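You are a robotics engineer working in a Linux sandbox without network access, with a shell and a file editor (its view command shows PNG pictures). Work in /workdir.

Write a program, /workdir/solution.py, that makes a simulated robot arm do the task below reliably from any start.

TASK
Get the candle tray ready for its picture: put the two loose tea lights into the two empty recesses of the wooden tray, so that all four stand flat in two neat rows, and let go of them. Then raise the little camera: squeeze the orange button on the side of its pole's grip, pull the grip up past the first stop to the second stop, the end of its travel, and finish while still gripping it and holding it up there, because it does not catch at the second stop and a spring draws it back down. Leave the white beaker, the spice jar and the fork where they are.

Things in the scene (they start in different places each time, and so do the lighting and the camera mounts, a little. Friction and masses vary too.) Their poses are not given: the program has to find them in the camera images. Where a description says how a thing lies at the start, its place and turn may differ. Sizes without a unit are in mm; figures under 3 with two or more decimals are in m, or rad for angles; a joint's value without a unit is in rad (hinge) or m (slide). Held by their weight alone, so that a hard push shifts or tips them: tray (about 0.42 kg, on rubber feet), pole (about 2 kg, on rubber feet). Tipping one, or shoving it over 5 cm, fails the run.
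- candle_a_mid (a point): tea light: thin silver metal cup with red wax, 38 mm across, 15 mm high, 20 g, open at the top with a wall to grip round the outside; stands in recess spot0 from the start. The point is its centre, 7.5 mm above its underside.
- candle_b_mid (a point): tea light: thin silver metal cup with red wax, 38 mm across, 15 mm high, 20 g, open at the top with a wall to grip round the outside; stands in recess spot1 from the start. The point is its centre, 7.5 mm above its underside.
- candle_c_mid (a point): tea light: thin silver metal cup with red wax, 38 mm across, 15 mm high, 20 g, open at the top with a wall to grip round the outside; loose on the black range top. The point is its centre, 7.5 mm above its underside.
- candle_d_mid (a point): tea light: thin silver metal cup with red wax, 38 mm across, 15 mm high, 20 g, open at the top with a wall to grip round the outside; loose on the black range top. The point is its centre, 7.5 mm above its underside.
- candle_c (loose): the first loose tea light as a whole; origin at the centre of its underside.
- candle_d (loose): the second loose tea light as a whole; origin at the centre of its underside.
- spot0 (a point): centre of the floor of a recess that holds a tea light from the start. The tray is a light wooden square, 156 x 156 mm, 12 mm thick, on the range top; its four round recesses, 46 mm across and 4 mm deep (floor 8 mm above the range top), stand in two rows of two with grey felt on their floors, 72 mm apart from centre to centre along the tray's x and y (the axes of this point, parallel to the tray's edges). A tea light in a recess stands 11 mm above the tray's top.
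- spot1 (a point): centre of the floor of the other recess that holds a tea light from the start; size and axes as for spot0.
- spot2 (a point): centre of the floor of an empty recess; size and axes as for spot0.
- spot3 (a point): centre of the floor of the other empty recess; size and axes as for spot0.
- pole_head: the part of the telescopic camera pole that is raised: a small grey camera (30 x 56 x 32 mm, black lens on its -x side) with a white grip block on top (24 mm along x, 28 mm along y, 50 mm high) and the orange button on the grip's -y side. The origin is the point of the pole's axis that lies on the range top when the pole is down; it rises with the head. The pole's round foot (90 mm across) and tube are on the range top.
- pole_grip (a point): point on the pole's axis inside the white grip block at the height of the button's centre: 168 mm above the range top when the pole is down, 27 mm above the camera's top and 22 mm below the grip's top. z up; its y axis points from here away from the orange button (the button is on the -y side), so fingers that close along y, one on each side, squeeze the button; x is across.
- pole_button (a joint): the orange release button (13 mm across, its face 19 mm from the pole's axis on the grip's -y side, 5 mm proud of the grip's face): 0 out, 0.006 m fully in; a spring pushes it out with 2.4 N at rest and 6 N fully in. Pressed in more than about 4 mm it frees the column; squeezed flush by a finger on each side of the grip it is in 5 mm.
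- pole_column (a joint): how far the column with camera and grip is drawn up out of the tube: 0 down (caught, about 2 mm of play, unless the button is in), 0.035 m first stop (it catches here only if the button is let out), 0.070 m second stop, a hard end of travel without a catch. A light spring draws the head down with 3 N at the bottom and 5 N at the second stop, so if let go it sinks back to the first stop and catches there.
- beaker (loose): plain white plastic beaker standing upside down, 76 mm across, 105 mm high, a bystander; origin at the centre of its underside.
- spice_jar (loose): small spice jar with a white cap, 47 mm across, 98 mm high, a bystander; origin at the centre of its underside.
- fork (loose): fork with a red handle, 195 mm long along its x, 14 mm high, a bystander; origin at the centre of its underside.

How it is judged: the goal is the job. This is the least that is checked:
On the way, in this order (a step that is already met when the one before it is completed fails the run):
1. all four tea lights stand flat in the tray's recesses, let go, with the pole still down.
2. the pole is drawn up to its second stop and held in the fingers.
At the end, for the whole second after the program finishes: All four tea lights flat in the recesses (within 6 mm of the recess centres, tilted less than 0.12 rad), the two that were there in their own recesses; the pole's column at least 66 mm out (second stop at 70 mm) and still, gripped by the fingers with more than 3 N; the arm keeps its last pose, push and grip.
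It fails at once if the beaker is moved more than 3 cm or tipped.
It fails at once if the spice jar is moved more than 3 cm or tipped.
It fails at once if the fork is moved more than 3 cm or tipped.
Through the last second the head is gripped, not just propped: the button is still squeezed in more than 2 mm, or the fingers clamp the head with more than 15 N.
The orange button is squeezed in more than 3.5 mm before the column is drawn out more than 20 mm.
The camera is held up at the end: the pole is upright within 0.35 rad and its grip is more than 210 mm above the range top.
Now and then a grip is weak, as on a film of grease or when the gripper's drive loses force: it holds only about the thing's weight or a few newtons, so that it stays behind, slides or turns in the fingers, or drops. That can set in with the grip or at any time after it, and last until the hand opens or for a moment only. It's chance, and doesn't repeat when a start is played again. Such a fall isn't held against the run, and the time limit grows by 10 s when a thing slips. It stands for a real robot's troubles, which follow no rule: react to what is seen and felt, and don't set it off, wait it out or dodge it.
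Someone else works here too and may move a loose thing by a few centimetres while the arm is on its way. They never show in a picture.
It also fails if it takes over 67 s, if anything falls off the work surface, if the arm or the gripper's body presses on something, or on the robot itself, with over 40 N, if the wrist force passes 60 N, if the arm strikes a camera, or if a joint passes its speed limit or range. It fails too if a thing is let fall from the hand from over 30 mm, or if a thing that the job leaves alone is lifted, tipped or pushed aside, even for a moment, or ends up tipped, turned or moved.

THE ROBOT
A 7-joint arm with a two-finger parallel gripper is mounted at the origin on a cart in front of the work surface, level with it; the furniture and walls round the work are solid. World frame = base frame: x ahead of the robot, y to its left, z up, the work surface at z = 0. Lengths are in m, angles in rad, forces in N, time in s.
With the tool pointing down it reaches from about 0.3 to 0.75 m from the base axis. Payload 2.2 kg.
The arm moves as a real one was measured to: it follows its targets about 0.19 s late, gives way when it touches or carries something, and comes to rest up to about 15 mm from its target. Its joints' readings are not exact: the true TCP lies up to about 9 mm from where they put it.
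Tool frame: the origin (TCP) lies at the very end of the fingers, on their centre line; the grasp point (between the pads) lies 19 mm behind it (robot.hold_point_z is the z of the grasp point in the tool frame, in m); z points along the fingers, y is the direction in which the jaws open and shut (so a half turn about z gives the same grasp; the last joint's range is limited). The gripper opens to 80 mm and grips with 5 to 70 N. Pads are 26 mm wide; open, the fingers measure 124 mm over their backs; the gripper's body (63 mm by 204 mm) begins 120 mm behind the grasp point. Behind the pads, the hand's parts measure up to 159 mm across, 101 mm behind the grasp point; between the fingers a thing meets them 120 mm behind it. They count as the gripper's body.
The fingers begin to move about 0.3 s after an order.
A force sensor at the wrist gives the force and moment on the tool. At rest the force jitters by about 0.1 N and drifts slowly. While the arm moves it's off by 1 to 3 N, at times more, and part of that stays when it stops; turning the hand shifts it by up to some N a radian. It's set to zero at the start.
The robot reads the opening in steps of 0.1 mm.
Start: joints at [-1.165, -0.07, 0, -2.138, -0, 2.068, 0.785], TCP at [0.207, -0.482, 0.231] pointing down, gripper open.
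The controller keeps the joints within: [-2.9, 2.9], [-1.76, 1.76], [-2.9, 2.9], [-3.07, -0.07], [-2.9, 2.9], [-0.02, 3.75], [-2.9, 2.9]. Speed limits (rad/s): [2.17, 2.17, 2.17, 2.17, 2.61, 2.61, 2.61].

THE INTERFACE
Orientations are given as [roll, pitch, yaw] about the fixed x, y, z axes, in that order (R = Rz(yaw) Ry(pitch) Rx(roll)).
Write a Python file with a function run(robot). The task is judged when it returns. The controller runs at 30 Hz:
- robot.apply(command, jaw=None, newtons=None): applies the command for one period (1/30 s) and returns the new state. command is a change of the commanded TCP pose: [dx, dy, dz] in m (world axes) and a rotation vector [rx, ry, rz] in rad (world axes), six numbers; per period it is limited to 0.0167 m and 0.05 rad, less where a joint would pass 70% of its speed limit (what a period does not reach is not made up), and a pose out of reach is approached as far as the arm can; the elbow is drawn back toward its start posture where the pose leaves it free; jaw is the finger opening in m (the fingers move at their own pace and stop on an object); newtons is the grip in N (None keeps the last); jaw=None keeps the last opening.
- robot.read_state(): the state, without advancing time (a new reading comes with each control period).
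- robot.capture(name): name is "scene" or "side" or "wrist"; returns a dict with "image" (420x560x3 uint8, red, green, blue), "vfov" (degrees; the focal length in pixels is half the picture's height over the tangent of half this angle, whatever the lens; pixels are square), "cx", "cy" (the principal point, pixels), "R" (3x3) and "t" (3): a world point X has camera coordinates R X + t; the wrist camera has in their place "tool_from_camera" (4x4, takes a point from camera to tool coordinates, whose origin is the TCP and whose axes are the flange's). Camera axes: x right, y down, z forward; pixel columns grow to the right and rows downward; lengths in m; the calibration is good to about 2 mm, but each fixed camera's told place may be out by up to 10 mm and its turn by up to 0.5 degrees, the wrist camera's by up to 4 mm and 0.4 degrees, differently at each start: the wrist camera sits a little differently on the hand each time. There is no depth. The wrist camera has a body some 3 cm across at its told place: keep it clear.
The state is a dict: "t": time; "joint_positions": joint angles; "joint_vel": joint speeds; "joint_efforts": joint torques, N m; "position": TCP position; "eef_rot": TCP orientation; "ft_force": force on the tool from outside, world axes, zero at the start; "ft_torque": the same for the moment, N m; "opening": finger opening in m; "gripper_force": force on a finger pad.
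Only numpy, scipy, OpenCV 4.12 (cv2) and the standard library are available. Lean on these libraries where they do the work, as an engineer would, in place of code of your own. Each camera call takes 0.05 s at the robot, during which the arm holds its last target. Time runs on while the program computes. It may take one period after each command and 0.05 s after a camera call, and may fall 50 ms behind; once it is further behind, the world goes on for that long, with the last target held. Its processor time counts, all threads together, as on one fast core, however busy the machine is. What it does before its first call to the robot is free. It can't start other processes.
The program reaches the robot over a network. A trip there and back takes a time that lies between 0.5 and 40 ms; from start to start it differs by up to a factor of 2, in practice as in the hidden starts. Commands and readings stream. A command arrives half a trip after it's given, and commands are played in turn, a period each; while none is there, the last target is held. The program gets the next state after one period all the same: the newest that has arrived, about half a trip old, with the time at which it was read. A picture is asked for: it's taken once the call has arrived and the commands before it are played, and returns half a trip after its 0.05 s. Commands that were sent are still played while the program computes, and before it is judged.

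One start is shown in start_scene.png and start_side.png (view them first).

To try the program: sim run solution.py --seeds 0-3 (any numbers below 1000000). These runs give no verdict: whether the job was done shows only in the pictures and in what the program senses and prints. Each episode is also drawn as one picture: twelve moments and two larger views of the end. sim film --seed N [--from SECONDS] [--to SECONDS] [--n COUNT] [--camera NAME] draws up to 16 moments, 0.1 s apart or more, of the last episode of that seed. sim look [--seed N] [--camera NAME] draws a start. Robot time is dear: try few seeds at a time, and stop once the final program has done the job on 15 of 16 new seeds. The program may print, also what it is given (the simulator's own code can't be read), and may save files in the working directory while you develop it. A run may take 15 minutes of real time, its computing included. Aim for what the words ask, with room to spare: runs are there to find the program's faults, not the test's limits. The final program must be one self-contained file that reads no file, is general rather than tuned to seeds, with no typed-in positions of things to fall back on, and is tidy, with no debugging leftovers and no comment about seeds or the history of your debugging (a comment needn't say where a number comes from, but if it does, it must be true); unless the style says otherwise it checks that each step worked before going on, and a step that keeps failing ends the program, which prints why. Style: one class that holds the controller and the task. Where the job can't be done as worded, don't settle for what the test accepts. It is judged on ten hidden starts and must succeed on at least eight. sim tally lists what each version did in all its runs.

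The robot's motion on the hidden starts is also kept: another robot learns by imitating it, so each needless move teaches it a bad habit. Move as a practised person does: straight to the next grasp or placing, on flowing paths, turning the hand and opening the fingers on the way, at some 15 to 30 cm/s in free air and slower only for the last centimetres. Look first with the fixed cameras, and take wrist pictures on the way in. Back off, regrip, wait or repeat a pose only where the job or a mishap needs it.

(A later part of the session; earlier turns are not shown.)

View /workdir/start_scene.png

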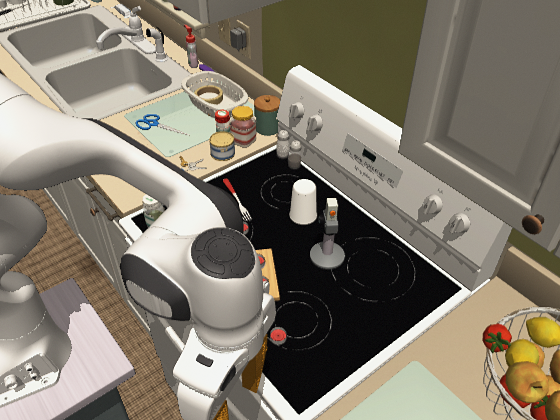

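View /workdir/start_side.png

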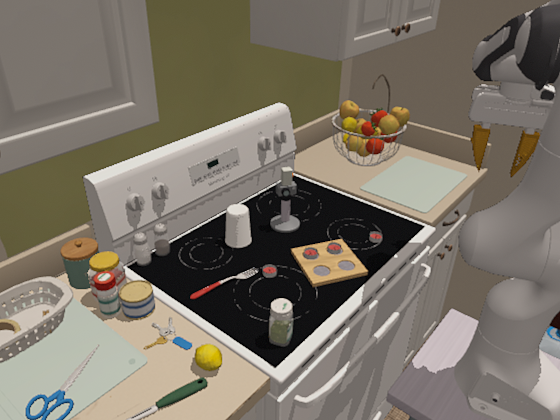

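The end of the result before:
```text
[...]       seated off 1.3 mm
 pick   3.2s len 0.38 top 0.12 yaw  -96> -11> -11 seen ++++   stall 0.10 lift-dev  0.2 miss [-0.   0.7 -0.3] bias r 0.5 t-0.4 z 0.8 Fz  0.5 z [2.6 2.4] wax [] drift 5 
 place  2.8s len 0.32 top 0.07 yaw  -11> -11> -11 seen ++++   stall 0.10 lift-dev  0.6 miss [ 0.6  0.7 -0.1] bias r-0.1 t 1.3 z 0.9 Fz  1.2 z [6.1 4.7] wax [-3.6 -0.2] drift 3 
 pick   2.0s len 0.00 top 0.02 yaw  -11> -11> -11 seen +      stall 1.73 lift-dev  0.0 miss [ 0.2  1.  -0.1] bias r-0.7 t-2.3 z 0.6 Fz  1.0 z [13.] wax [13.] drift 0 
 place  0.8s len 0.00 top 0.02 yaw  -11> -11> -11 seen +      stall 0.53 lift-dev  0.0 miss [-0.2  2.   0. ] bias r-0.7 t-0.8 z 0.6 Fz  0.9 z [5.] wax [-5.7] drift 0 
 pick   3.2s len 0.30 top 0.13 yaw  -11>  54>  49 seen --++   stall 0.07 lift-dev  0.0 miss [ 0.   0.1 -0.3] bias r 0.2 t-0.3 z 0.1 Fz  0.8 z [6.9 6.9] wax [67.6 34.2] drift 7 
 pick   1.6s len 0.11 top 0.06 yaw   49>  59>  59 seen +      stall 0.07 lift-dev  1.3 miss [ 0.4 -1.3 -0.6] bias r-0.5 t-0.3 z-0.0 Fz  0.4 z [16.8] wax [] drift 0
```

```bash
cd /workdir && python3 dev/show.py e7bfa92a | tail -32 | head -14; python3 - <<'E'
import pickle,numpy as np
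np.set_printoptions(precision=2,suppress=True,linewidth=220)
D=pickle.load(open('data/run_e7bfa92a.pkl','rb'))
print(D['ev'][0]['things'])
for l in [l for l in D['log'] if 13<l['s']['t']<20][::6]:
    s=l['s'];print('%.1f'%s['t'],'ref',l['ref'][:3]*1e3,'miss',l['miss']*1e3,'bias',l['bias']*1e3,'F',s['ft_force'],'q',s['joint_positions'])
E
python3 dev/show.py 7d64456f | grep -v "track_pole.*False" | sed -n '55,120p'; python3 dev/show.py 5b2aaf9d | grep -v "track_pole.*False" | sed -n '50,120p'
```

View /workdir/pics/film_59_46.png

```text
12.94-12.94 pic20 track_tray    [508.8   2.4  48.1] True [530.9  54.3  -0.2  21.9]
11.01-13.94 pic20 approach      [512.4   5.   17.5] None 
13.94-14.44 pic20 open_hand     [512.5   5.   17.8] None 
14.50-14.50 pic21 track_tray    [512.5   5.   17.8] True [529.6  54.1   1.3  22.7]
14.50-14.50 pic21 fit_wax       [512.5   5.   17.8] [511.4   6.9  12.2   0. ] 
14.50-14.50 pic21 track_candle  [512.5   5.   17.8] True [511.1   8.1   9.3   0. ]
11.01-14.50 pic21 place         [512.5   5.   17.8] None 
14.50-14.50 pic21 plan_path     [512.5   5.   17.8] len 0.55 top 0.24 end [ 632.3 -324.7  155.5  -60. ] 
16.03-16.03 pic22 track_pole    [ 580.8 -178.9  225.3] False 
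16.50-16.50 pic23 track_pole    [ 614.8 -269.9  244.2] True [ 630.3 -332.4    3.8  296.7]
17.03-17.03 pic24 track_pole    [ 631.6 -325.3  215.9] True [ 630.2 -331.3    4.2  296.1]
19.27-19.27 pic25 track_pole    [ 632.3 -325.5  190.5] True [ 630.3 -331.2    4.7  296.9]
14.50-19.73 pic25 approach      [ 633.1 -324.   190.6] the hand does not settle on its goal 
14.50-19.73 pic25 reach_pole    [ 633.1 -324.   190.6] no grasp of the pole: the hand does not settle on its goal 
[('tray', array([0.53, 0.06, 0.  , 0.38])), ('beaker', array([ 0.8 , -0.04,  0.  ,  2.38])), ('pole', array([ 0.63, -0.31,  0.  ,  5.24])), ('jar', array([0.7 , 0.13, 0.  , 2.43])), ('fork', array([0.7 , 0.2 , 0.  , 2.93])), ('candle', array([ 0.42, -0.26,  0.  ,  0.  ])), ('candle', array([0.57, 0.04, 0.01, 0.  ])), ('candle', array([0.55, 0.11, 0.01, 0.  ])), ('candle', array([0.48, 0.22, 0.  , 0.  ]))]
13.0 ref [510.46   3.06  34.13] miss [ 1.3   0.48  0.14 -0.44  0.1   0.71] bias [ 0.93  0.97  0.62  3.21 -4.2   1.74] F [ 0.07  0.2  -0.45] q [ 0.06  0.18 -0.06 -2.37  0.02  2.55  1.94]
13.2 ref [511.38   4.48  26.62] miss [ 1.41  1.1   3.13  1.56 -2.4   0.5 ] bias [ 1.17  1.1   0.87  3.34 -4.5   1.82] F [-0.35  0.13 -0.06] q [ 0.06  0.21 -0.06 -2.37  0.02  2.57  1.94]
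13.4 ref [511.82   5.19  22.99] miss [-0.03  2.78  0.66  2.75 -1.18  0.39] bias [ 1.26  1.47  1.06  3.74 -4.78  1.91] F [ 0.33 -0.33  0.2 ] q [ 0.06  0.23 -0.06 -2.36  0.02  2.59  1.94]
13.6 ref [512.     5.47  19.65] miss [ 0.11  2.1  -0.05  1.93 -1.43 -0.87] bias [ 1.23  1.98  1.03  4.21 -4.97  1.87] F [-0.07 -0.31  0.01] q [ 0.06  0.24 -0.05 -2.36  0.02  2.59  1.94]
13.8 ref [512.08   5.58  14.16] miss [-0.2   0.64 -0.25  0.57  0.28 -1.37] bias [ 1.24  2.2   1.05  4.41 -5.12  1.64] F [-0.36  0.08 -0.1 ] q [ 0.06  0.24 -0.05 -2.36  0.02  2.6   1.94]
14.0 ref [512.1    5.62  17.52] miss [-0.41  0.54 -2.54  0.99  1.22 -1.84] bias [ 1.21  2.26  0.93  4.51 -5.04  1.44] F [-1.44 -0.71  4.97] q [ 0.06  0.25 -0.05 -2.36  0.02  2.61  1.94]
14.2 ref [512.1    5.62  17.52] miss [-0.44  0.59 -1.49  0.98  1.38 -1.79] bias [ 1.21  2.26  0.93  4.51 -5.04  1.44] F [-1.3  -0.77  3.66] q [ 0.06  0.25 -0.05 -2.36  0.02  2.61  1.94]
14.4 ref [512.1    5.62  17.52] miss [-0.45  0.59 -0.28  0.98  1.4  -1.79] bias [ 1.21  2.26  0.93  4.51 -5.04  1.44] F [ 0.12 -0.19  0.16] q [ 0.06  0.25 -0.05 -2.36  0.02  2.61  1.94]
14.7 ref [512.1    5.62  29.19] miss [-0.45  0.59 -0.28  0.98  1.4  -1.79] bias [ 1.14  2.35  0.89  4.66 -4.82  1.16] F [ 0.41 -0.26  0.14] q [ 0.06  0.25 -0.05 -2.36  0.02  2.61  1.94]
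14.9 ref [512.67   4.05  68.79] miss [-0.13  0.26  1.14  0.06  0.38 -0.87] bias [ 1.1   2.39  0.89  4.72 -4.69  1.04] F [-0.31  0.68  0.02] q [ 0.06  0.23 -0.05 -2.36  0.02  2.59  1.94]
15.1 ref [517.79 -10.04 122.46] miss [ 0.42 -0.7   1.93 -2.22 -5.85 -2.04] bias [ 1.11  2.39  0.93  4.69 -4.75  1.02] F [-0.69 -0.13 -1.25] q [ 0.06  0.15 -0.05 -2.34  0.02  2.49  1.94]
15.3 ref [529.67 -42.67 165.81] miss [-2.83 -2.05 -2.61 -2.73 -0.77 -2.17] bias [ 1.09  2.37  0.93  4.66 -4.81  0.99] F [-0.78  0.32 -0.81] q [ 0.04  0.05 -0.05 -2.29  0.01  2.34  1.92]
15.5 ref [546.19 -88.1  193.68] miss [-3.06 -2.63 -6.82 -3.16  6.97 -2.59] bias [ 1.04  2.33  0.85  4.61 -4.75  0.95] F [-0.38 -0.09 -0.12] q [-0.    0.01 -0.07 -2.2   0.01  2.22  1.84]
15.7 ref [ 564.34 -137.97  211.43] miss [-1.45 -1.1  -6.56 -0.93  8.    0.33] bias [ 1.    2.3   0.74  4.58 -4.63  0.94] F [-0.74 -0.78  0.53] q [-0.05  0.04 -0.1  -2.1   0.01  2.14  1.74]
15.9 ref [ 582.82 -188.76  226.11] miss [-1.26  0.61 -4.48  2.19  4.83  2.2 ] bias [ 0.99  2.3   0.66  4.6  -4.54  0.96] F [-2.24 -0.38  0.42] q [-0.11  0.11 -0.13 -1.97  0.01  2.08  1.63]
16.1 ref [ 600.73 -237.99  238.32] miss [-2.1   0.92 -1.77  1.93  1.3   5.04] bias [ 0.95  2.32  0.61  4.64 -4.49  1.03] F [ 0.86 -1.62  0.67] q [-0.19  0.23 -0.15 -1.76  0.04  1.99  1.5 ]
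16.3 ref [ 615.15 -277.61  243.21] miss [-4.36  4.36 -0.91  1.65 -0.05  4.23] bias [ 0.88  2.34  0.59  4.69 -4.46  1.21] F [-0.11 -0.26 -0.89] q [-0.24  0.31 -0.15 -1.63  0.05  1.93  1.44]
16.6 ref [ 625.7  -309.59  237.45] miss [-1.84 -0.02 -1.43  0.61  3.1   4.81] bias [ 0.77  2.37  0.55  4.74 -4.39  1.4 ] F [ 0.59 -0.46  0.3 ] q [-0.31  0.42 -0.15 -1.45  0.07  1.87  1.37]
16.8 ref [ 630.68 -329.06  214.  ] miss [-3.16  2.67  0.4   0.48  4.65  8.52] bias [ 0.68  2.4   0.51  4.74 -4.21  1.73] F [ 0.43 -0.37  0.53] q [-0.34  0.48 -0.15 -1.37  0.08  1.85  1.35]
17.1 ref [ 630.55 -331.32  192.2 ] miss [ 0.63 -2.11 -0.98  3.15  1.82  2.51] bias [ 0.64  2.34  0.51  4.79 -4.05  1.98] F [-0.19 -0.06 -1.07] q [-0.36  0.53 -0.15 -1.36  0.08  1.89  1.35]
17.3 ref [ 630.32 -331.38  186.22] miss [-1.58 -6.14 -7.36  5.98  5.05 -6.29] bias [ 0.43  1.53 -0.57  5.61 -3.27  1.07] F [-0.86  0.28  0.17] q [-0.36  0.54 -0.15 -1.38  0.08  1.92  1.36]
17.5 ref [ 630.23 -331.32  186.29] miss [-2.03 -6.87 -6.3   5.01  2.42 -5.43] bias [ 0.08  0.29 -1.86  6.71 -2.54  0.08] F [ 0.13 -0.15 -0.11] q [-0.36  0.54 -0.15 -1.39  0.08  1.93  1.37]
17.7 ref [ 630.19 -331.29  186.32] miss [-2.25 -7.04 -5.7   4.23  2.26 -9.69] bias [-0.35 -1.11 -3.03  7.59 -2.11 -1.35] F [-0.24  0.01  0.01] q [-0.37  0.54 -0.14 -1.39  0.07  1.93  1.37]
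17.9 ref [ 630.17 -331.28  186.33] miss [ -2.5   -6.87  -5.38   4.56   2.57 -11.14] bias [-0.83 -2.5  -4.13  8.47 -1.63 -3.74] F [-0.34  0.22  0.23] q [-0.38  0.54 -0.13 -1.39  0.07  1.93  1.38]
18.1 ref [ 630.17 -331.28  186.34] miss [-2.62 -7.   -5.09  4.06  2.64 -6.15] bias [-1.35 -3.89 -5.18  9.32 -1.1  -5.16] F [-0.33 -0.1  -0.25] q [-0.38  0.54 -0.12 -1.39  0.06  1.93  1.39]
18.3 ref [ 630.16 -331.27  186.34] miss [ -2.39  -6.73  -4.73   4.82   1.57 -10.29] bias [-1.84 -5.25 -6.15 10.23 -0.7  -6.89] F [-0.47 -0.1  -0.21] q [-0.39  0.54 -0.11 -1.39  0.06  1.93  1.39]
18.5 ref [ 630.16 -331.27  186.34] miss [ -3.47  -7.66  -4.61   1.64   4.89 -11.85] bias [-2.43 -6.7  -7.08 10.86 -0.04 -9.16] F [0.11 0.01 0.14] q [-0.4   0.54 -0.1  -1.39  0.06  1.94  1.39]
18.7 ref [ 630.16 -331.27  186.34] miss [-2.86 -6.6  -4.51  5.06  2.82 -6.24] bias [ -3.09  -8.16  -7.99  11.42   0.8  -10.96] F [-0.02  0.01  0.03] q [-0.4   0.54 -0.09 -1.39  0.05  1.94  1.39]
18.9 ref [ 630.16 -331.27  186.34] miss [-2.93 -6.89 -4.28  3.9   2.95 -7.73] bias [ -3.63  -9.44  -8.87  12.54   1.24 -12.36] F [-0.12 -0.06 -0.12] q [-0.41  0.54 -0.08 -1.39  0.05  1.94  1.39]
19.1 ref [ 630.16 -331.27  186.34] miss [-3.67 -8.25 -4.38 -0.66  5.48 -9.31] bias [ -4.33 -11.03  -9.74  12.62   2.22 -14.09] F [-0.27  0.03 -0.37] q [-0.42  0.54 -0.07 -1.39  0.04  1.94  1.39]
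19.3 ref [ 630.18 -331.26  186.41] miss [ -2.25  -5.95  -4.15   6.58   0.97 -11.77] bias [ -4.89 -12.39 -10.59  13.4    2.77 -16.3 ] F [-0.37  0.09 -0.11] q [-0.42  0.54 -0.07 -1.39  0.03  1.94  1.4 ]
19.5 ref [ 630.25 -331.2   186.67] miss [ -2.9   -7.22  -4.17   2.29   3.29 -10.75] bias [ -5.4  -13.71 -11.42  14.27   3.2  -18.46] F [-0.09 -0.47 -0.25] q [-0.43  0.54 -0.06 -1.39  0.03  1.94  1.4 ]
19.7 ref [ 630.29 -331.18  186.79] miss [-3.1  -7.67 -4.01  0.53  4.31 -5.87] bias [ -6.04 -15.   -12.23  14.32   4.08 -20.03] F [-0.1  -0.25 -0.06] q [-0.43  0.54 -0.06 -1.39  0.03  1.94  1.4 ]
19.9 ref [ 630.29 -331.18  190.61] miss [-1.71 -5.4  -3.68  7.73  0.02 -5.18] bias [ -6.36 -15.   -12.83  15.28   4.24 -20.89] F [-0.26 -0.44 -0.13] q [-0.43  0.54 -0.06 -1.39  0.02  1.94  1.4 ]
17.12-17.12 pic20 track_tray    [556.9  16.5  71.2] True [525.4 -90.7   4.9  86.9]
17.45-17.45 pic21 fit_wax       [524.6 -47.2  73.8] [527.8 -38.5  69.8   0. ] 
17.45-17.45 pic21 held_candle   [524.6 -47.2  73.8] [-1.2  0.7  5.8] 
17.45-17.45 pic21 track_tray    [524.6 -47.2  73.8] True [526.1 -91.9   4.6  86.9]
17.77-17.77 pic22 fit_wax       [503.2 -95.8  69.8] [504.5 -91.2  67.1   0. ] 
17.77-17.77 pic22 held_candle   [503.2 -95.8  69.8] [-1.3  0.5  5.8] 
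17.77-17.77 pic22 track_tray    [503.2 -95.8  69.8] True [526.6 -92.2   3.9  86.9]
18.24-18.24 pic23 fit_wax       [ 489.9 -126.    48.1] [ 489.3 -124.9   47.5    0. ] 
18.24-18.24 pic23 held_candle   [ 489.9 -126.    48.1] [-1.3  0.7  5.8] 
18.24-18.24 pic23 track_tray    [ 489.9 -126.    48.1] True [527.1 -90.8   2.9  87.1]
15.72-18.91 pic23 approach      [ 490.1 -125.5   18.9] None 
18.91-19.41 pic23 open_hand     [ 490.2 -124.9   17.3] None 
19.48-19.48 pic24 track_tray    [ 491.2 -123.8   17.7] True [527.  -89.6   3.3  87.1]
19.48-19.48 pic24 fit_wax       [ 491.2 -123.8   17.7] [ 484.  -129.7   16.2    0. ] 
19.48-19.48 pic24 track_candle  [ 491.2 -123.8   17.7] True [ 482.8 -128.    11.3    0. ]
15.72-19.48 pic24 place         [ 491.2 -123.8   17.7] the tea light is not flat in its recess 
19.54-19.54 pic25 track_tray    [ 491.8 -122.8   17.8] True [526.4 -90.3   3.1  87.1]
19.54-19.54 pic25 fit_wax       [ 491.8 -122.8   17.8] [ 484.2 -128.8   14.2    0. ] 
19.54-19.54 pic25 track_candle  [ 491.8 -122.8   17.8] True [ 483.4 -127.8   11.1    0. ]
19.48-19.54 pic25 search_for_candles [ 491.8 -122.8   17.8] None 
19.54-19.54 pic25 plan_path     [ 491.8 -122.8   17.8] len 0.01 top 0.02 end [ 483.4 -127.8   16.6  -51.1] 
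19.61-19.61 pic26 fit_wax       [ 491.9 -122.6   17.8] [ 484.1 -128.4   13.2    0. ] 
19.61-19.61 pic26 track_candle  [ 491.9 -122.6   17.8] True [ 483.6 -127.7   11.1    0. ]
19.54-21.91 pic26 approach      [ 487.6 -126.3   17.8] None 
21.91-22.57 pic26 close_hand    [ 480.5 -131.9   17. ] 32.109 
19.54-22.57 pic26 pick          [ 480.5 -131.9   17. ] None 
22.57-22.57 pic26 plan_path     [ 480.5 -131.9   17. ] len 0.01 top 0.02 end [ 488.6 -124.4   17.   -51.1] 
22.64-22.64 pic27 fit_wax       [ 480.5 -132.    17. ] [ 479.7 -132.3   13.4    0. ] 
22.64-22.64 pic27 held_candle   [ 480.5 -132.    17. ] [-1.2  0.6  5.9] 
22.64-22.64 pic27 track_tray    [ 480.5 -132.    17. ] True [522.1 -93.5   3.3  86.9]
22.57-25.14 pic27 approach      [ 483.3 -128.8   16.6] None 
25.14-25.64 pic27 open_hand     [ 484.4 -127.5   16.7] None 
25.71-25.71 pic28 track_tray    [ 485.2 -126.4   16.9] True [522.  -93.7   3.2  87. ]
25.71-25.71 pic28 fit_wax       [ 485.2 -126.4   16.9] [ 478.4 -132.    14.6    0. ] 
25.71-25.71 pic28 track_candle  [ 485.2 -126.4   16.9] True [ 477.6 -130.9   11.2    0. ]
22.57-25.71 pic28 place         [ 485.2 -126.4   16.9] the tea light is not flat in its recess 
26.68-26.68 pic29 track_tray    [ 487.  -128.   124.1] True [521.2 -97.6   2.1  86.7]
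25.71-26.68 pic30 search_for_candles [ 487.  -128.   124.1] None 
26.68-26.68 pic30 plan_path     [ 487.  -128.   124.1] len 0.29 top 0.13 end [ 581.4 -292.4    7.6    3.9] 
27.41-27.41 pic31 track_candle  [ 522.8 -188.6  126.3] False 
28.04-28.04 pic32 track_pole    [ 572.9 -282.   108.4] True [ 635.4 -289.3    3.7  345.5]
28.04-28.04 pic32 track_candle  [ 572.9 -282.   108.4] False 
28.34-28.34 pic33 fit_wax       [ 578.2 -292.7   65.5] None 
28.34-28.34 pic33 track_candle  [ 578.2 -292.7   65.5] False 
28.84-28.84 pic34 track_candle  [ 580.2 -291.8   47.1] False 
29.24-29.24 pic35 track_candle  [ 580.9 -292.4   47.3] False 
26.68-29.51 pic35 approach      [ 580.9 -292.4   47.3] the wrist camera does not show it 
26.68-29.51 pic35 pick          [ 580.9 -292.4   47.3] no grasp of the tea light: the wrist camera does not show it 
29.57-29.57 pic36 track_tray    [ 580.9 -292.4   47.3] False 
29.51-29.57 pic38 search_for_candles [ 580.9 -292.4   47.3] None 
29.57-29.57 pic38 plan_path     [ 580.9 -292.4   47.3] len 0.26 top 0.16 end [ 584.8 -262.     7.6  148.9] 
30.73-30.73 pic39 track_candle  [ 578.6 -293.   126.1] False 
32.33-32.33 pic40 fit_wax       [ 576.1 -264.3   64. ] [ 581.1 -257.3   63.4    0. ] 
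32.33-32.33 pic40 track_candle  [ 576.1 -264.3   64. ] True [ 601.3 -271.1    2.1    0. ]
32.87-32.87 pic42 fit_wax       [ 594.3 -265.6   35.8] [ 598.3 -255.7   32.8    0. ] 
32.87-32.87 pic42 track_candle  [ 594.3 -265.6   35.8] True [ 609.  -261.7    2.1    0. ]
29.57-33.90 pic43 approach      [ 609.3 -257.    17.3] the hand met something on the way down 
29.57-33.90 pic43 pick          [ 609.3 -257.    17.3] no grasp of the tea light: the hand met something on the way down 
13.55-13.55 pic19 track_candle  [461.  151.1  69.2] True [460.1 158.    2.6   0. ]
13.92-13.92 pic20 track_candle  [461.6 156.2  39.6] True [459.6 158.9   2.4   0. ]
11.33-14.58 pic20 approach      [460.3 158.7  10.5] None 
14.58-15.25 pic20 close_hand    [459.9 158.1   8.2] 31.97 
11.33-15.25 pic20 pick          [459.9 158.1   8.2] None 
15.25-15.25 pic20 plan_path     [459.9 158.1   8.2] len 0.32 top 0.07 end [573.2 -39.5  18.3 -11.2] 
16.16-16.16 pic21 fit_wax       [470.9  83.7  68.8] [466.2  98.9  61.7   0. ] 
16.16-16.16 pic21 held_candle   [470.9  83.7  68.8] [-1.6  0.6  5.8] 
16.16-16.16 pic21 track_tray    [470.9  83.7  68.8] True [558.6 -92.9   6.2  29.3]
16.56-16.56 pic22 fit_wax       [513.2   6.6  75.2] [503.9  14.5  69.9   0. ] 
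16.56-16.56 pic22 held_candle   [513.2   6.6  75.2] [-1.7  0.6  5.8] 
16.56-16.56 pic22 track_tray    [513.2   6.6  75.2] True [561.4 -91.3  11.3  31. ]
16.80-16.80 pic23 fit_wax       [545.3 -24.2  72.9] [538.2 -19.8  69.3   0. ] 
16.80-16.80 pic23 held_candle   [545.3 -24.2  72.9] [-1.6  0.6  5.8] 
16.80-16.80 pic23 track_tray    [545.3 -24.2  72.9] True [560.5 -91.6   6.1  29.4]
17.37-17.37 pic24 fit_wax       [574.7 -43.   47.5] [573.6 -42.9  47.3   0. ] 
17.37-17.37 pic24 held_candle   [574.7 -43.   47.5] [-1.6  0.6  5.8] 
17.37-17.37 pic24 track_tray    [574.7 -43.   47.5] True [558.9 -90.3   4.7  29.4]
15.25-18.03 pic24 approach      [574.8 -41.6  20.8] None 
18.03-18.53 pic24 open_hand     [574.  -39.6  18.7] None 
18.60-18.60 pic25 track_tray    [574.4 -37.   18.8] True [558.6 -88.9   5.1  29.5]
18.60-18.60 pic25 fit_wax       [574.4 -37.   18.8] None 
18.60-18.60 pic25 track_candle  [574.4 -37.   18.8] False 
15.25-18.60 pic25 place         [574.4 -37.   18.8] the tea light is not where it was let go 
18.68-18.68 pic26 track_tray    [574.5 -35.6  18.8] True [558.4 -89.5   5.   29.4]
18.68-18.68 pic26 fit_wax       [574.5 -35.6  18.8] [570.1 -43.8  12.5   0. ] 
18.68-18.68 pic26 track_candle  [574.5 -35.6  18.8] True [570.3 -43.8  13.    0. ]
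18.60-18.68 pic26 search_for_candles [574.5 -35.6  18.8] None 
18.68-18.68 pic26 plan_path     [574.5 -35.6  18.8] len 0.00 top 0.02 end [570.3 -43.8  18.5 -11.2] 
18.74-18.74 pic27 fit_wax       [574.5 -35.5  18.8] [570.7 -43.8  13.    0. ] 
18.74-18.74 pic27 track_candle  [574.5 -35.5  18.8] True [570.7 -43.8  13.    0. ]
18.68-20.68 pic27 approach      [571.5 -45.   17.8] None 
20.68-21.34 pic27 close_hand    [571.  -43.3  18.7] 31.691999999999997 
18.68-21.34 pic27 pick          [571.  -43.3  18.7] None 
21.34-21.34 pic27 plan_path     [571.  -43.3  18.7] len 0.00 top 0.02 end [572.  -40.4  18.7 -11.2] 
21.42-21.42 pic28 fit_wax       [571.  -43.3  18.7] [572.4 -44.3  13.    0. ] 
21.42-21.42 pic28 held_candle   [571.  -43.3  18.7] [1.6 0.7 5.8] 
21.42-21.42 pic28 track_tray    [571.  -43.3  18.7] True [558.6 -89.5   5.   29.4]
21.34-22.12 pic28 approach      [571.1 -41.9  18.7] None 
22.12-22.65 pic28 open_hand     [571.3 -38.4  18.7] None 
22.72-22.72 pic29 track_tray    [571.5 -36.3  18.8] True [558.5 -89.2   5.   29.5]
22.72-22.72 pic29 fit_wax       [571.5 -36.3  18.8] None 
22.72-22.72 pic29 track_candle  [571.5 -36.3  18.8] False 
21.34-22.72 pic29 place         [571.5 -36.3  18.8] the tea light is not where it was let go 
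23.69-23.69 pic30 track_tray    [572.  -40.6 125.6] True [558.9 -92.3   6.9  29.3]
22.72-23.69 pic31 search_for_candles [572.  -40.6 125.6] None 
23.69-23.69 pic31 plan_path     [572.  -40.6 125.6] len 0.30 top 0.13 end [ 685.7 -199.5   12.4   53.8] 
24.46-24.46 pic32 track_candle  [639.1 -79.2 129.5] False 
25.20-25.20 pic33 track_candle  [ 682.7 -184.9  113.8] False 
25.53-25.53 pic34 fit_wax       [ 682.  -200.1   70.6] [ 691.1 -205.3   67.6    0. ] 
25.53-25.53 pic34 track_candle  [ 682.  -200.1   70.6] True [ 677.  -222.5    6.9    0. ]
26.11-26.11 pic36 fit_wax       [ 679.8 -213.9   39.4] [ 690.4 -216.1   34.2    0. ] 
26.11-26.11 pic36 track_candle  [ 679.8 -213.9   39.4] True [ 683.8 -223.6    6.9    0. ]
23.69-26.94 pic36 approach      [ 683.3 -223.1   14.6] None 
26.94-27.98 pic36 close_hand    [ 686.7 -221.7   14.6] 0.4169999999999999 
27.98-28.81 pic36 open_hand     [ 685.8 -224.3   14.5] None 
23.69-28.81 pic36 pick          [ 685.8 -224.3   14.5] no grasp of the tea light: the fingers closed to 0 mm 
28.88-28.88 pic37 track_tray    [ 685.8 -224.4   14.5] False 
28.88-28.88 pic37 track_candle  [ 685.8 -224.4   14.5] True [ 676.2 -209.2   14.5    0. ]
28.81-28.88 pic37 search_for_candles [ 685.8 -224.4   14.5] None 
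28.88-28.88 pic37 plan_path     [ 685.8 -224.4   14.5] len 0.11 top 0.06 end [ 676.2 -209.2   20.    58.8] 
29.28-29.28 pic38 track_candle  [ 684.8 -224.1   23.5] True [ 675.  -208.3   16.8    0. ]
28.88-30.45 pic38 approach      [ 674.8 -206.9   24.7] None 
30.45-31.48 pic38 close_hand    [ 674.7 -207.6   22.9] 0.4169999999999999 
31.48-32.32 pic38 open_hand     [ 674.4 -208.5   22.9] None 
28.88-32.32 pic38 pick          [ 674.4 -208.5   22.9] no grasp of the tea light: the fingers closed to 0 mm
```

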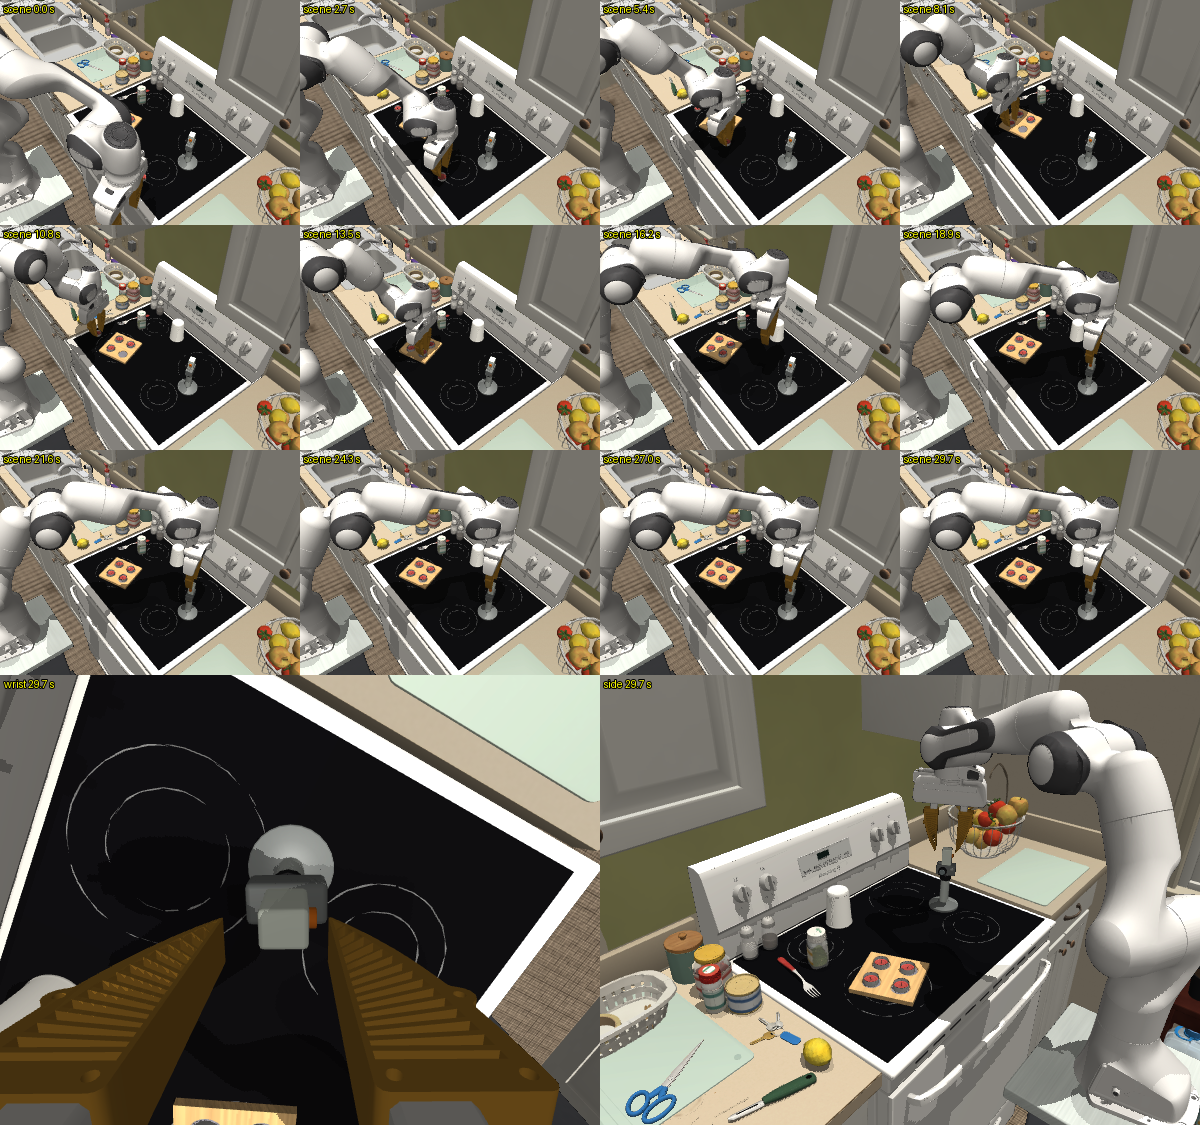

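```bash
cd /workdir && python3 - <<'E'
import pickle,numpy as np
np.set_printoptions(precision=2,suppress=True,linewidth=220)
for key,a,b in (('e7bfa92a',16.9,18.2),('7d64456f',18.5,20.4)):
  D=pickle.load(open(f'data/run_{key}.pkl','rb'));C=np.cumsum([l['cmd'] for l in D['log']],0);p0=D['log'][0]['s']['position']
  for l,c in [(l,c) for l,c in zip(D['log'],C) if a<l['s']['t']<b]:
    s=l['s'];print('%.2f'%s['t'],'lead',(p0+c[:3]-l['ref'][:3])*1e3,'pos-ref',(s['position']-l['ref'][:3])*1e3,'cmd',l['cmd']*1e3,'q',s['joint_positions'][[0,2,4]]*1e3,'F',s['ft_force'],'%.1f'%(s['opening']*1e3))
  print()
E
```

```text
16.93 lead [ 2.17 -0.6   0.95] pos-ref [-1.44  8.53 25.74] cmd [-0.55 -0.73 -3.67 -2.58  1.21 -2.02] q [-359.47 -153.06   79.13] F [-0.55 -0.57 -1.74] 58.0
16.97 lead [ 1.97 -0.97  0.83] pos-ref [-0.93  6.28 25.42] cmd [-0.25 -0.57 -3.42 -1.7   0.8  -1.6 ] q [-361.73 -152.65   77.57] F [-0.13 -2.48 -1.51] 58.0
17.07 lead [ 1.88 -1.25  0.68] pos-ref [ 1.42  6.04 21.  ] cmd [-0.14 -0.39 -3.23 -0.82  0.54 -2.18] q [-361.67 -150.45   77.38] F [-0.19 -0.06 -1.07] 58.0
17.10 lead [ 1.53 -2.1  -0.44] pos-ref [ 1.64  6.11 21.09] cmd [-0.4  -0.9  -4.01  0.31  1.22 -3.29] q [-361.67 -149.95   77.38] F [ 0.11 -0.18 -0.39] 58.0
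17.13 lead [ 1.55 -2.46 -0.93] pos-ref [ 1.69  6.21 20.65] cmd [-0.03 -0.38 -2.67 -0.12  0.34 -2.36] q [-361.67 -149.53   77.38] F [ 0.45 -0.27 -0.12] 58.0
17.17 lead [ 1.74 -2.93 -1.57] pos-ref [ 1.71  6.29 19.22] cmd [ 0.16 -0.48 -1.6  -0.07  0.3  -2.21] q [-361.67 -149.16   77.38] F [-0.51 -0.73 -0.24] 58.0
17.20 lead [ 1.96 -3.48 -2.39] pos-ref [ 1.74  6.3  16.94] cmd [ 0.18 -0.55 -0.8   0.12  0.29 -2.08] q [-361.67 -148.87   77.38] F [-0.38 -0.27  0.47] 58.0
17.23 lead [ 3.18 -4.5  -2.16] pos-ref [ 1.8   6.26 14.69] cmd [ 1.18 -1.01  0.25 -0.36 -0.11 -1.52] q [-361.67 -148.6    77.38] F [-0.76  0.18  0.49] 58.0
17.27 lead [ 3.76 -5.1  -1.74] pos-ref [ 1.85  6.23 12.49] cmd [ 0.55 -0.59  0.43  0.28  0.73 -1.12] q [-361.67 -148.34   77.38] F [-0.86  0.28  0.17] 58.0
17.30 lead [ 2.68 -4.77 -1.12] pos-ref [ 1.89  6.24 10.42] cmd [-1.1   0.34  0.65  3.15  5.44 -0.88] q [-361.67 -148.06   77.38] F [-0.2   0.05 -0.24] 58.0
17.33 lead [ 2.1  -4.75 -1.17] pos-ref [1.98 6.3  8.68] cmd [-0.6   0.03 -0.04  2.24  3.03 -1.02] q [-361.67 -147.74   77.37] F [-0.49 -0.3  -0.36] 58.0
17.37 lead [ 2.8  -5.38 -1.69] pos-ref [2.15 6.42 7.45] cmd [ 0.68 -0.62 -0.51 -0.27 -1.97 -0.8 ] q [-361.67 -147.37   77.38] F [-0.42  0.24 -0.39] 58.0
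17.40 lead [ 3.52 -6.05 -2.05] pos-ref [2.16 6.65 6.68] cmd [ 0.71 -0.66 -0.36 -0.7  -2.5   0.  ] q [-361.67 -147.03   77.37] F [-0.51  0.32 -0.69] 58.0
17.43 lead [ 4.02 -6.7  -2.2 ] pos-ref [2.15 6.8  6.21] cmd [ 0.49 -0.64 -0.14 -0.63 -1.97  1.15] q [-361.67 -146.81   77.36] F [-0.49 -0.02 -0.47] 58.0
17.47 lead [ 4.3  -7.28 -2.31] pos-ref [2.16 6.88 5.97] cmd [ 0.27 -0.57 -0.1  -0.34 -1.33  2.18] q [-361.83 -146.51   77.31] F [ 0.13 -0.15 -0.11] 58.0
17.50 lead [ 4.43 -7.8  -2.47] pos-ref [2.18 6.93 5.88] cmd [ 0.12 -0.51 -0.15 -0.17 -0.84  2.47] q [-362.28 -145.88   77.13] F [-0.28 -0.04  0.02] 58.0
17.53 lead [ 4.47 -8.26 -2.66] pos-ref [2.2  6.98 5.83] cmd [ 0.03 -0.46 -0.18 -0.15 -0.47  1.99] q [-363.06 -144.86   76.81] F [-0.27  0.04 -0.05] 58.0
17.57 lead [ 4.47 -8.67 -2.85] pos-ref [2.22 7.01 5.78] cmd [-0.01 -0.4  -0.19 -0.21 -0.22  0.8 ] q [-364.08 -143.54   76.28] F [-0.15 -0.2   0.13] 58.0
17.60 lead [ 4.46 -8.97 -3.03] pos-ref [2.28 7.01 5.73] cmd [-0.01 -0.3  -0.18 -0.26 -0.05 -1.31] q [-365.26 -141.96   75.45] F [0.06 0.16 0.3 ] 58.0
17.63 lead [ 4.45 -9.16 -3.21] pos-ref [2.3  7.   5.66] cmd [-0.02 -0.19 -0.17 -0.13  0.09 -3.04] q [-366.63 -140.11   74.41] F [-0.08  0.1  -0.18] 58.0
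17.67 lead [ 4.45 -9.3  -3.38] pos-ref [2.3  7.   5.59] cmd [-0.   -0.13 -0.16  0.03  0.04 -3.51] q [-368.14 -138.12   73.3 ] F [-0.24  0.01  0.01] 58.0
17.70 lead [ 4.46 -9.41 -3.54] pos-ref [2.35 6.95 5.53] cmd [ 0.01 -0.11 -0.16  0.17 -0.04 -3.16] q [-369.62 -136.16   72.18] F [-0.05 -0.2   0.35] 58.0
17.73 lead [ 4.43 -9.48 -3.71] pos-ref [2.39 6.91 5.49] cmd [-0.03 -0.07 -0.16  0.46 -0.   -2.63] q [-371.   -134.35   71.14] F [-0.26  0.03 -0.05] 58.0
17.77 lead [ 4.38 -9.53 -3.87] pos-ref [2.44 6.88 5.44] cmd [-0.05 -0.05 -0.16  0.64  0.01 -2.11] q [-372.22 -132.73   70.23] F [0.05 0.18 0.05] 58.0
17.80 lead [ 4.31 -9.6  -4.03] pos-ref [2.49 6.86 5.41] cmd [-0.08 -0.07 -0.16  0.67  0.07 -1.49] q [-373.32 -131.25   69.4 ] F [-0.03  0.17  0.16] 58.0
17.83 lead [ 4.2  -9.7  -4.18] pos-ref [2.52 6.86 5.36] cmd [-0.11 -0.1  -0.15  0.6   0.17 -0.83] q [-374.37 -129.85   68.65] F [-0.27  0.13  0.24] 58.0
17.87 lead [ 4.06 -9.86 -4.34] pos-ref [2.54 6.88 5.32] cmd [-0.14 -0.16 -0.15  0.45  0.23  0.08] q [-375.39 -128.47   67.96] F [-0.34  0.22  0.23] 58.0
17.90 lead [  3.86 -10.16  -4.49] pos-ref [2.57 6.91 5.28] cmd [-0.2  -0.29 -0.15  0.36  0.22  2.47] q [-376.43 -127.07   67.31] F [-0.23  0.12 -0.04] 58.0
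17.93 lead [  3.61 -10.57  -4.65] pos-ref [2.6  6.95 5.23] cmd [-0.25 -0.41 -0.16  0.37  0.2   5.02] q [-377.5  -125.64   66.67] F [-0.37 -0.03  0.17] 58.0
17.97 lead [  3.36 -11.    -4.81] pos-ref [2.62 6.98 5.19] cmd [-0.25 -0.43 -0.15  0.19  0.23  4.61] q [-378.6  -124.18   66.  ] F [-0.34 -0.23  0.24] 58.0
18.00 lead [  3.14 -11.4   -4.96] pos-ref [2.64 7.   5.14] cmd [-0.23 -0.39 -0.15  0.1   0.29  3.32] q [-379.75 -122.64   65.21] F [ 0.1  -0.05 -0.06] 58.0
18.03 lead [  2.95 -11.73  -5.11] pos-ref [2.62 7.   5.09] cmd [-0.19 -0.34 -0.15  0.12  0.23  2.1 ] q [-381.02 -120.97   64.27] F [-0.23  0.08  0.29] 58.0
18.07 lead [  2.82 -12.    -5.26] pos-ref [2.6  6.97 5.03] cmd [-0.13 -0.27 -0.15  0.25  0.09  1.04] q [-382.41 -119.14   63.11] F [-0.33 -0.1  -0.25] 58.0
18.10 lead [  2.74 -12.18  -5.41] pos-ref [2.55 6.91 4.97] cmd [-0.08 -0.18 -0.15  0.55 -0.08  0.35] q [-383.9  -117.18   61.75] F [-0.18 -0.33 -0.05] 58.0
18.13 lead [  2.76 -12.24  -5.56] pos-ref [2.49 6.84 4.9 ] cmd [ 0.01 -0.06 -0.15  0.99 -0.4  -0.25] q [-385.42 -115.17   60.32] F [-0.33 -0.17  0.12] 58.0
18.17 lead [  2.87 -12.15  -5.72] pos-ref [2.43 6.77 4.84] cmd [ 0.12  0.09 -0.15  1.56 -0.78 -0.91] q [-386.93 -113.19   58.93] F [-0.41  0.15 -0.14] 58.0

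18.51 lead [ 8.15  1.09 -0.68] pos-ref [-1.12 -1.15  6.69] cmd [ 0.14  0.05 -0.96 -0.07 -0.01 -0.11] q [-124.11 -125.41   43.87] F [-0.54  0.01 -0.23] 32.0
18.54 lead [ 8.2   1.05 -0.57] pos-ref [-1.01 -1.02  6.54] cmd [ 0.1   0.03 -1.07 -0.02  0.    0.26] q [-124.35 -124.59   44.48] F [-0.22  0.2  -0.01] 32.0
18.57 lead [ 8.25  1.   -0.55] pos-ref [-0.88 -0.83  6.39] cmd [ 0.09  0.01 -1.09  0.03  0.01  0.49] q [-124.8  -123.49   45.06] F [ 0.31 -0.49  0.24] 32.0
18.61 lead [ 8.3   0.93 -0.54] pos-ref [-0.76 -0.61  6.25] cmd [ 0.08 -0.02 -1.03  0.01  0.02  0.52] q [-125.44 -122.2    45.54] F [0.63 0.25 0.4 ] 32.0
18.64 lead [ 8.34  0.85 -0.54] pos-ref [-0.66 -0.39  6.11] cmd [ 0.08 -0.04 -0.97 -0.01  0.03  0.46] q [-126.25 -120.78   45.89] F [-0.03  0.12 -0.13] 32.0
18.68 lead [ 8.39  0.76 -0.55] pos-ref [-0.58 -0.21  5.96] cmd [ 0.08 -0.05 -0.92 -0.02  0.03  0.36] q [-127.21 -119.29   46.14] F [ 0.02 -0.43 -0.46] 32.0
18.71 lead [ 8.44  0.69 -0.57] pos-ref [-0.51 -0.06  5.8 ] cmd [ 0.07 -0.05 -0.87 -0.02  0.03  0.26] q [-128.33 -117.75   46.29] F [ 0.18 -0.19 -0.28] 32.0
18.74 lead [ 8.49  0.62 -0.59] pos-ref [-0.46  0.04  5.62] cmd [ 0.07 -0.04 -0.82 -0.02  0.03  0.16] q [-129.57 -116.18   46.35] F [ 0.04  0.   -0.48] 32.0
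18.77 lead [ 8.54  0.57 -0.61] pos-ref [-0.43  0.09  5.41] cmd [ 0.07 -0.03 -0.77 -0.01  0.03  0.08] q [-130.92 -114.62   46.35] F [-0.42  0.19 -0.21] 32.0
18.81 lead [ 8.41  0.35 -0.5 ] pos-ref [-0.42  0.11  4.77] cmd [-0.11 -0.2  -0.18 -1.17  0.29  0.09] q [-132.34 -113.08   46.35] F [-0.75 -0.18 -0.41] 32.0
18.84 lead [ 8.09 -0.14 -0.33] pos-ref [-0.43  0.1   3.87] cmd [-0.31 -0.47  0.16 -2.62  1.21  0.11] q [-133.8  -111.58   46.35] F [-0.52  0.5  -0.18] 32.0
18.88 lead [ 7.35 -0.42  0.03] pos-ref [-0.45  0.06  3.  ] cmd [-0.73 -0.26  0.34 -1.68  3.28 -0.03] q [-135.29 -110.12   46.35] F [-0.08  0.22 -0.43] 32.0
18.91 lead [ 6.49 -0.51  0.5 ] pos-ref [-0.49  0.01  2.18] cmd [-0.85 -0.08  0.45 -0.82  3.74 -0.11] q [-136.7  -108.78   46.35] F [-0.33 -0.65 -0.55] 32.0
18.94 lead [ 5.14 -0.58  1.39] pos-ref [-0.57 -0.05  1.42] cmd [-1.35 -0.07  0.89 -3.71  1.05 -2.39] q [-137.86 -107.75   46.35] F [ 0.07 -0.34 -0.64] 32.0
18.98 lead [ 4.18 -0.62  2.12] pos-ref [-0.78 -0.1   0.79] cmd [-0.97 -0.04  0.73 -1.96  0.94 -1.69] q [-138.62 -107.14   46.35] F [ 0.09  0.23 -0.88] 32.0
19.01 lead [ 3.47 -0.62  2.67] pos-ref [-0.92 -0.14  0.38] cmd [-0.7  -0.01  0.55 -1.26  0.74 -1.13] q [-139.03 -106.84   46.35] F [0.05 0.52 2.05] 32.0
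19.04 lead [ 2.98 -0.62  3.06] pos-ref [-0.75 -0.13  0.42] cmd [-0.49  0.    0.39 -0.82  0.54 -0.75] q [-139.08 -106.71   46.35] F [-0.23  0.14  1.11] 32.0
19.07 lead [ 2.64 -0.62  3.33] pos-ref [-0.68 -0.15  0.47] cmd [-0.34  0.    0.27 -0.55  0.38 -0.51] q [-139.08 -106.72   46.35] F [-0.24  0.15  0.65] 32.0
19.11 lead [ 2.41 -0.61  3.52] pos-ref [-0.68 -0.15  0.47] cmd [-0.23  0.    0.19 -0.37  0.26 -0.34] q [-139.08 -106.71   46.35] F [-0.02  0.13  0.67] 32.0
19.14 lead [ 2.26 -0.61  3.64] pos-ref [-0.68 -0.15  0.47] cmd [-0.16  0.    0.13 -0.24  0.18 -0.23] q [-139.08 -106.71   46.35] F [-0.09 -0.04  0.79] 32.0
19.18 lead [ 2.15 -0.61  3.73] pos-ref [-0.68 -0.15  0.47] cmd [-0.1   0.    0.08 -0.16  0.12 -0.15] q [-139.08 -106.72   46.35] F [-0.19  0.2   0.73] 32.0
19.21 lead [ 2.08 -0.61  3.79] pos-ref [-0.68 -0.15  0.47] cmd [-0.07  0.    0.06 -0.11  0.08 -0.1 ] q [-139.08 -106.72   46.35] F [-0.19  0.09  0.74] 32.0
19.24 lead [ 2.03 -0.61  3.82] pos-ref [-0.68 -0.15  0.47] cmd [-0.05  0.    0.04 -0.07  0.05 -0.07] q [-139.08 -106.71   46.35] F [0.19 0.44 0.82] 32.5
19.27 lead [ 2.   -0.61  3.85] pos-ref [-0.65 -0.08  0.47] cmd [-0.03  0.    0.03 -0.05  0.04 -0.05] q [-139.08 -106.58   46.35] F [0.25 0.42 0.69] 34.3
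19.31 lead [ 1.98 -0.6   3.87] pos-ref [-0.61  0.04  0.48] cmd [-0.02  0.    0.02 -0.03  0.02 -0.03] q [-139.08 -106.35   46.35] F [0.59 0.43 0.68] 36.8
19.34 lead [ 1.97 -0.6   3.88] pos-ref [-0.53  0.21  0.5 ] cmd [-0.01  0.    0.01 -0.02  0.02 -0.02] q [-139.09 -106.03   46.35] F [0.5  0.32 0.64] 39.8
19.38 lead [ 1.96 -0.6   3.88] pos-ref [-0.49  0.38  0.49] cmd [-0.01  0.    0.01 -0.02  0.01 -0.01] q [-139.18 -105.63   46.35] F [0.14 0.24 0.34] 42.8
19.41 lead [ 1.95 -0.6   3.89] pos-ref [-0.38  0.62  0.51] cmd [-0.    0.    0.   -0.01  0.01 -0.  ] q [-139.43 -104.96   46.35] F [ 1.81  1.55 -0.61] 46.1
19.64 lead [ 1.4  -0.36  4.54] pos-ref [2.   3.06 1.08] cmd [-1.28  0.01  0.64  2.15 -5.67  5.15] q [-141.45  -98.69   46.35] F [ 1.71  0.87 -0.33] 52.0
19.68 lead [ 0.23 -1.18  4.95] pos-ref [2.99 3.31 1.09] cmd [-2.18 -1.14  0.39 -0.62 -2.5   3.97] q [-141.82  -98.47   46.35] F [ 1.51  0.99 -0.54] 52.0
19.71 lead [-0.14 -1.37  5.25] pos-ref [3.92 3.57 1.11] cmd [-1.32 -0.48  0.28 -0.31 -1.94  3.23] q [-142.16  -98.23   46.35] F [ 1.7   1.04 -0.3 ] 52.0
19.74 lead [-0.37 -1.57  5.39] pos-ref [4.8  3.85 1.12] cmd [-1.11 -0.47  0.13 -0.26 -1.23  2.14] q [-142.7   -97.74   46.35] F [1.42 1.07 0.02] 52.0
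19.77 lead [-0.52 -1.75  5.46] pos-ref [5.67 4.04 1.14] cmd [-0.98 -0.44  0.05 -0.24 -0.77  1.42] q [-143.7   -96.93   46.35] F [ 1.38  1.48 -0.04] 52.0
19.81 lead [-0.59 -1.93  5.44] pos-ref [6.37 4.12 1.15] cmd [-0.74 -0.39 -0.03 -0.25 -0.36  0.99] q [-145.09  -95.91   46.35] F [1.64 1.67 0.32] 52.0
19.84 lead [-0.49 -2.15  5.27] pos-ref [6.58 4.04 1.13] cmd [-0.18 -0.3  -0.17 -0.3   0.02  0.62] q [-146.75  -94.72   46.35] F [1.3  2.29 0.38] 52.0
19.88 lead [-0.62 -2.2   5.3 ] pos-ref [6.96 4.04 1.12] cmd [-0.63 -0.22  0.02 -0.22 -0.12  0.48] q [-148.55  -93.42   46.35] F [1.74 2.37 0.24] 52.0
19.91 lead [-0.64 -2.44  5.06] pos-ref [6.79 3.9  1.15] cmd [-0.01 -0.23 -0.24 -0.36  0.51 -0.5 ] q [-150.37  -92.08   46.35] F [2.02 2.8  0.76] 52.0
19.94 lead [-0.98 -2.62  4.91] pos-ref [6.64 3.79 1.22] cmd [-0.33 -0.17 -0.15 -0.18  0.87 -0.5 ] q [-152.09  -90.77   46.35] F [1.86 2.22 0.23] 52.0
19.98 lead [-1.57 -2.73  4.88] pos-ref [6.51 3.71 1.3 ] cmd [-0.58 -0.11 -0.03  0.18  1.65  0.02] q [-153.68  -89.52   46.35] F [2.22 2.48 0.46] 52.0
20.01 lead [-2.53 -2.75  4.99] pos-ref [6.39 3.65 1.34] cmd [-0.94 -0.02  0.11  0.71  3.11  0.4 ] q [-155.1   -88.38   46.35] F [ 2.08  2.72 -0.08] 52.0
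20.04 lead [-3.77 -2.67  5.21] pos-ref [6.3  3.6  1.36] cmd [-1.23  0.08  0.22  1.17  4.48  0.5 ] q [-156.33  -87.36   46.35] F [2.25 2.54 0.19] 52.0
20.07 lead [-4.93 -2.56  5.44] pos-ref [6.21 3.58 1.37] cmd [-1.16  0.11  0.23  1.18  4.5   0.4 ] q [-157.4   -86.47   46.35] F [2.5  2.56 0.04] 52.0
20.11 lead [-5.89 -2.54  5.6 ] pos-ref [6.07 3.56 1.38] cmd [-0.96  0.02  0.16  0.84  3.4   0.35] q [-158.36  -85.7    46.35] F [ 2.39  2.17 -0.28] 52.0
20.14 lead [-6.55 -2.56  5.69] pos-ref [5.91 3.45 1.4 ] cmd [-0.65 -0.01  0.09  0.5   2.32  0.25] q [-159.29  -85.13   46.35] F [ 2.74  2.25 -0.24] 52.0
20.18 lead [-6.99 -2.56  5.74] pos-ref [5.75 3.28 1.39] cmd [-0.44 -0.    0.04  0.29  1.61  0.15] q [-160.26  -84.62   46.35] F [ 2.83  2.43 -0.21] 52.0
20.21 lead [-7.33 -2.56  5.75] pos-ref [5.56 3.1  1.37] cmd [-0.33  0.01  0.01  0.14  1.17 -0.08] q [-161.31  -84.06   46.33] F [ 2.44  2.56 -0.23] 52.0
20.24 lead [-7.59 -2.54  5.74] pos-ref [5.39 2.93 1.36] cmd [-0.25  0.02 -0.01  0.    0.87 -0.5 ] q [-162.39  -83.45   46.22] F [2.31 2.28 0.25] 52.0
20.27 lead [-7.78 -2.51  5.71] pos-ref [5.22 2.78 1.36] cmd [-0.19  0.03 -0.03 -0.13  0.69 -1.12] q [-163.47  -82.78   45.98] F [2.67 2.81 0.11] 52.0
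20.31 lead [-7.93 -2.46  5.67] pos-ref [5.05 2.65 1.36] cmd [-0.15  0.05 -0.05 -0.22  0.58 -1.7 ] q [-164.51  -82.1    45.6 ] F [ 2.37  2.39 -0.  ] 52.0
20.34 lead [-8.06 -2.41  5.61] pos-ref [4.89 2.53 1.36] cmd [-0.12  0.05 -0.06 -0.26  0.49 -1.9 ] q [-165.5   -81.43   45.12] F [ 2.6   2.38 -0.05] 52.0
20.38 lead [-8.16 -2.37  5.53] pos-ref [4.74 2.42 1.35] cmd [-0.1   0.04 -0.07 -0.25  0.43 -1.84] q [-166.42  -80.8    44.6 ] F [2.66 2.26 0.31] 52.0
```

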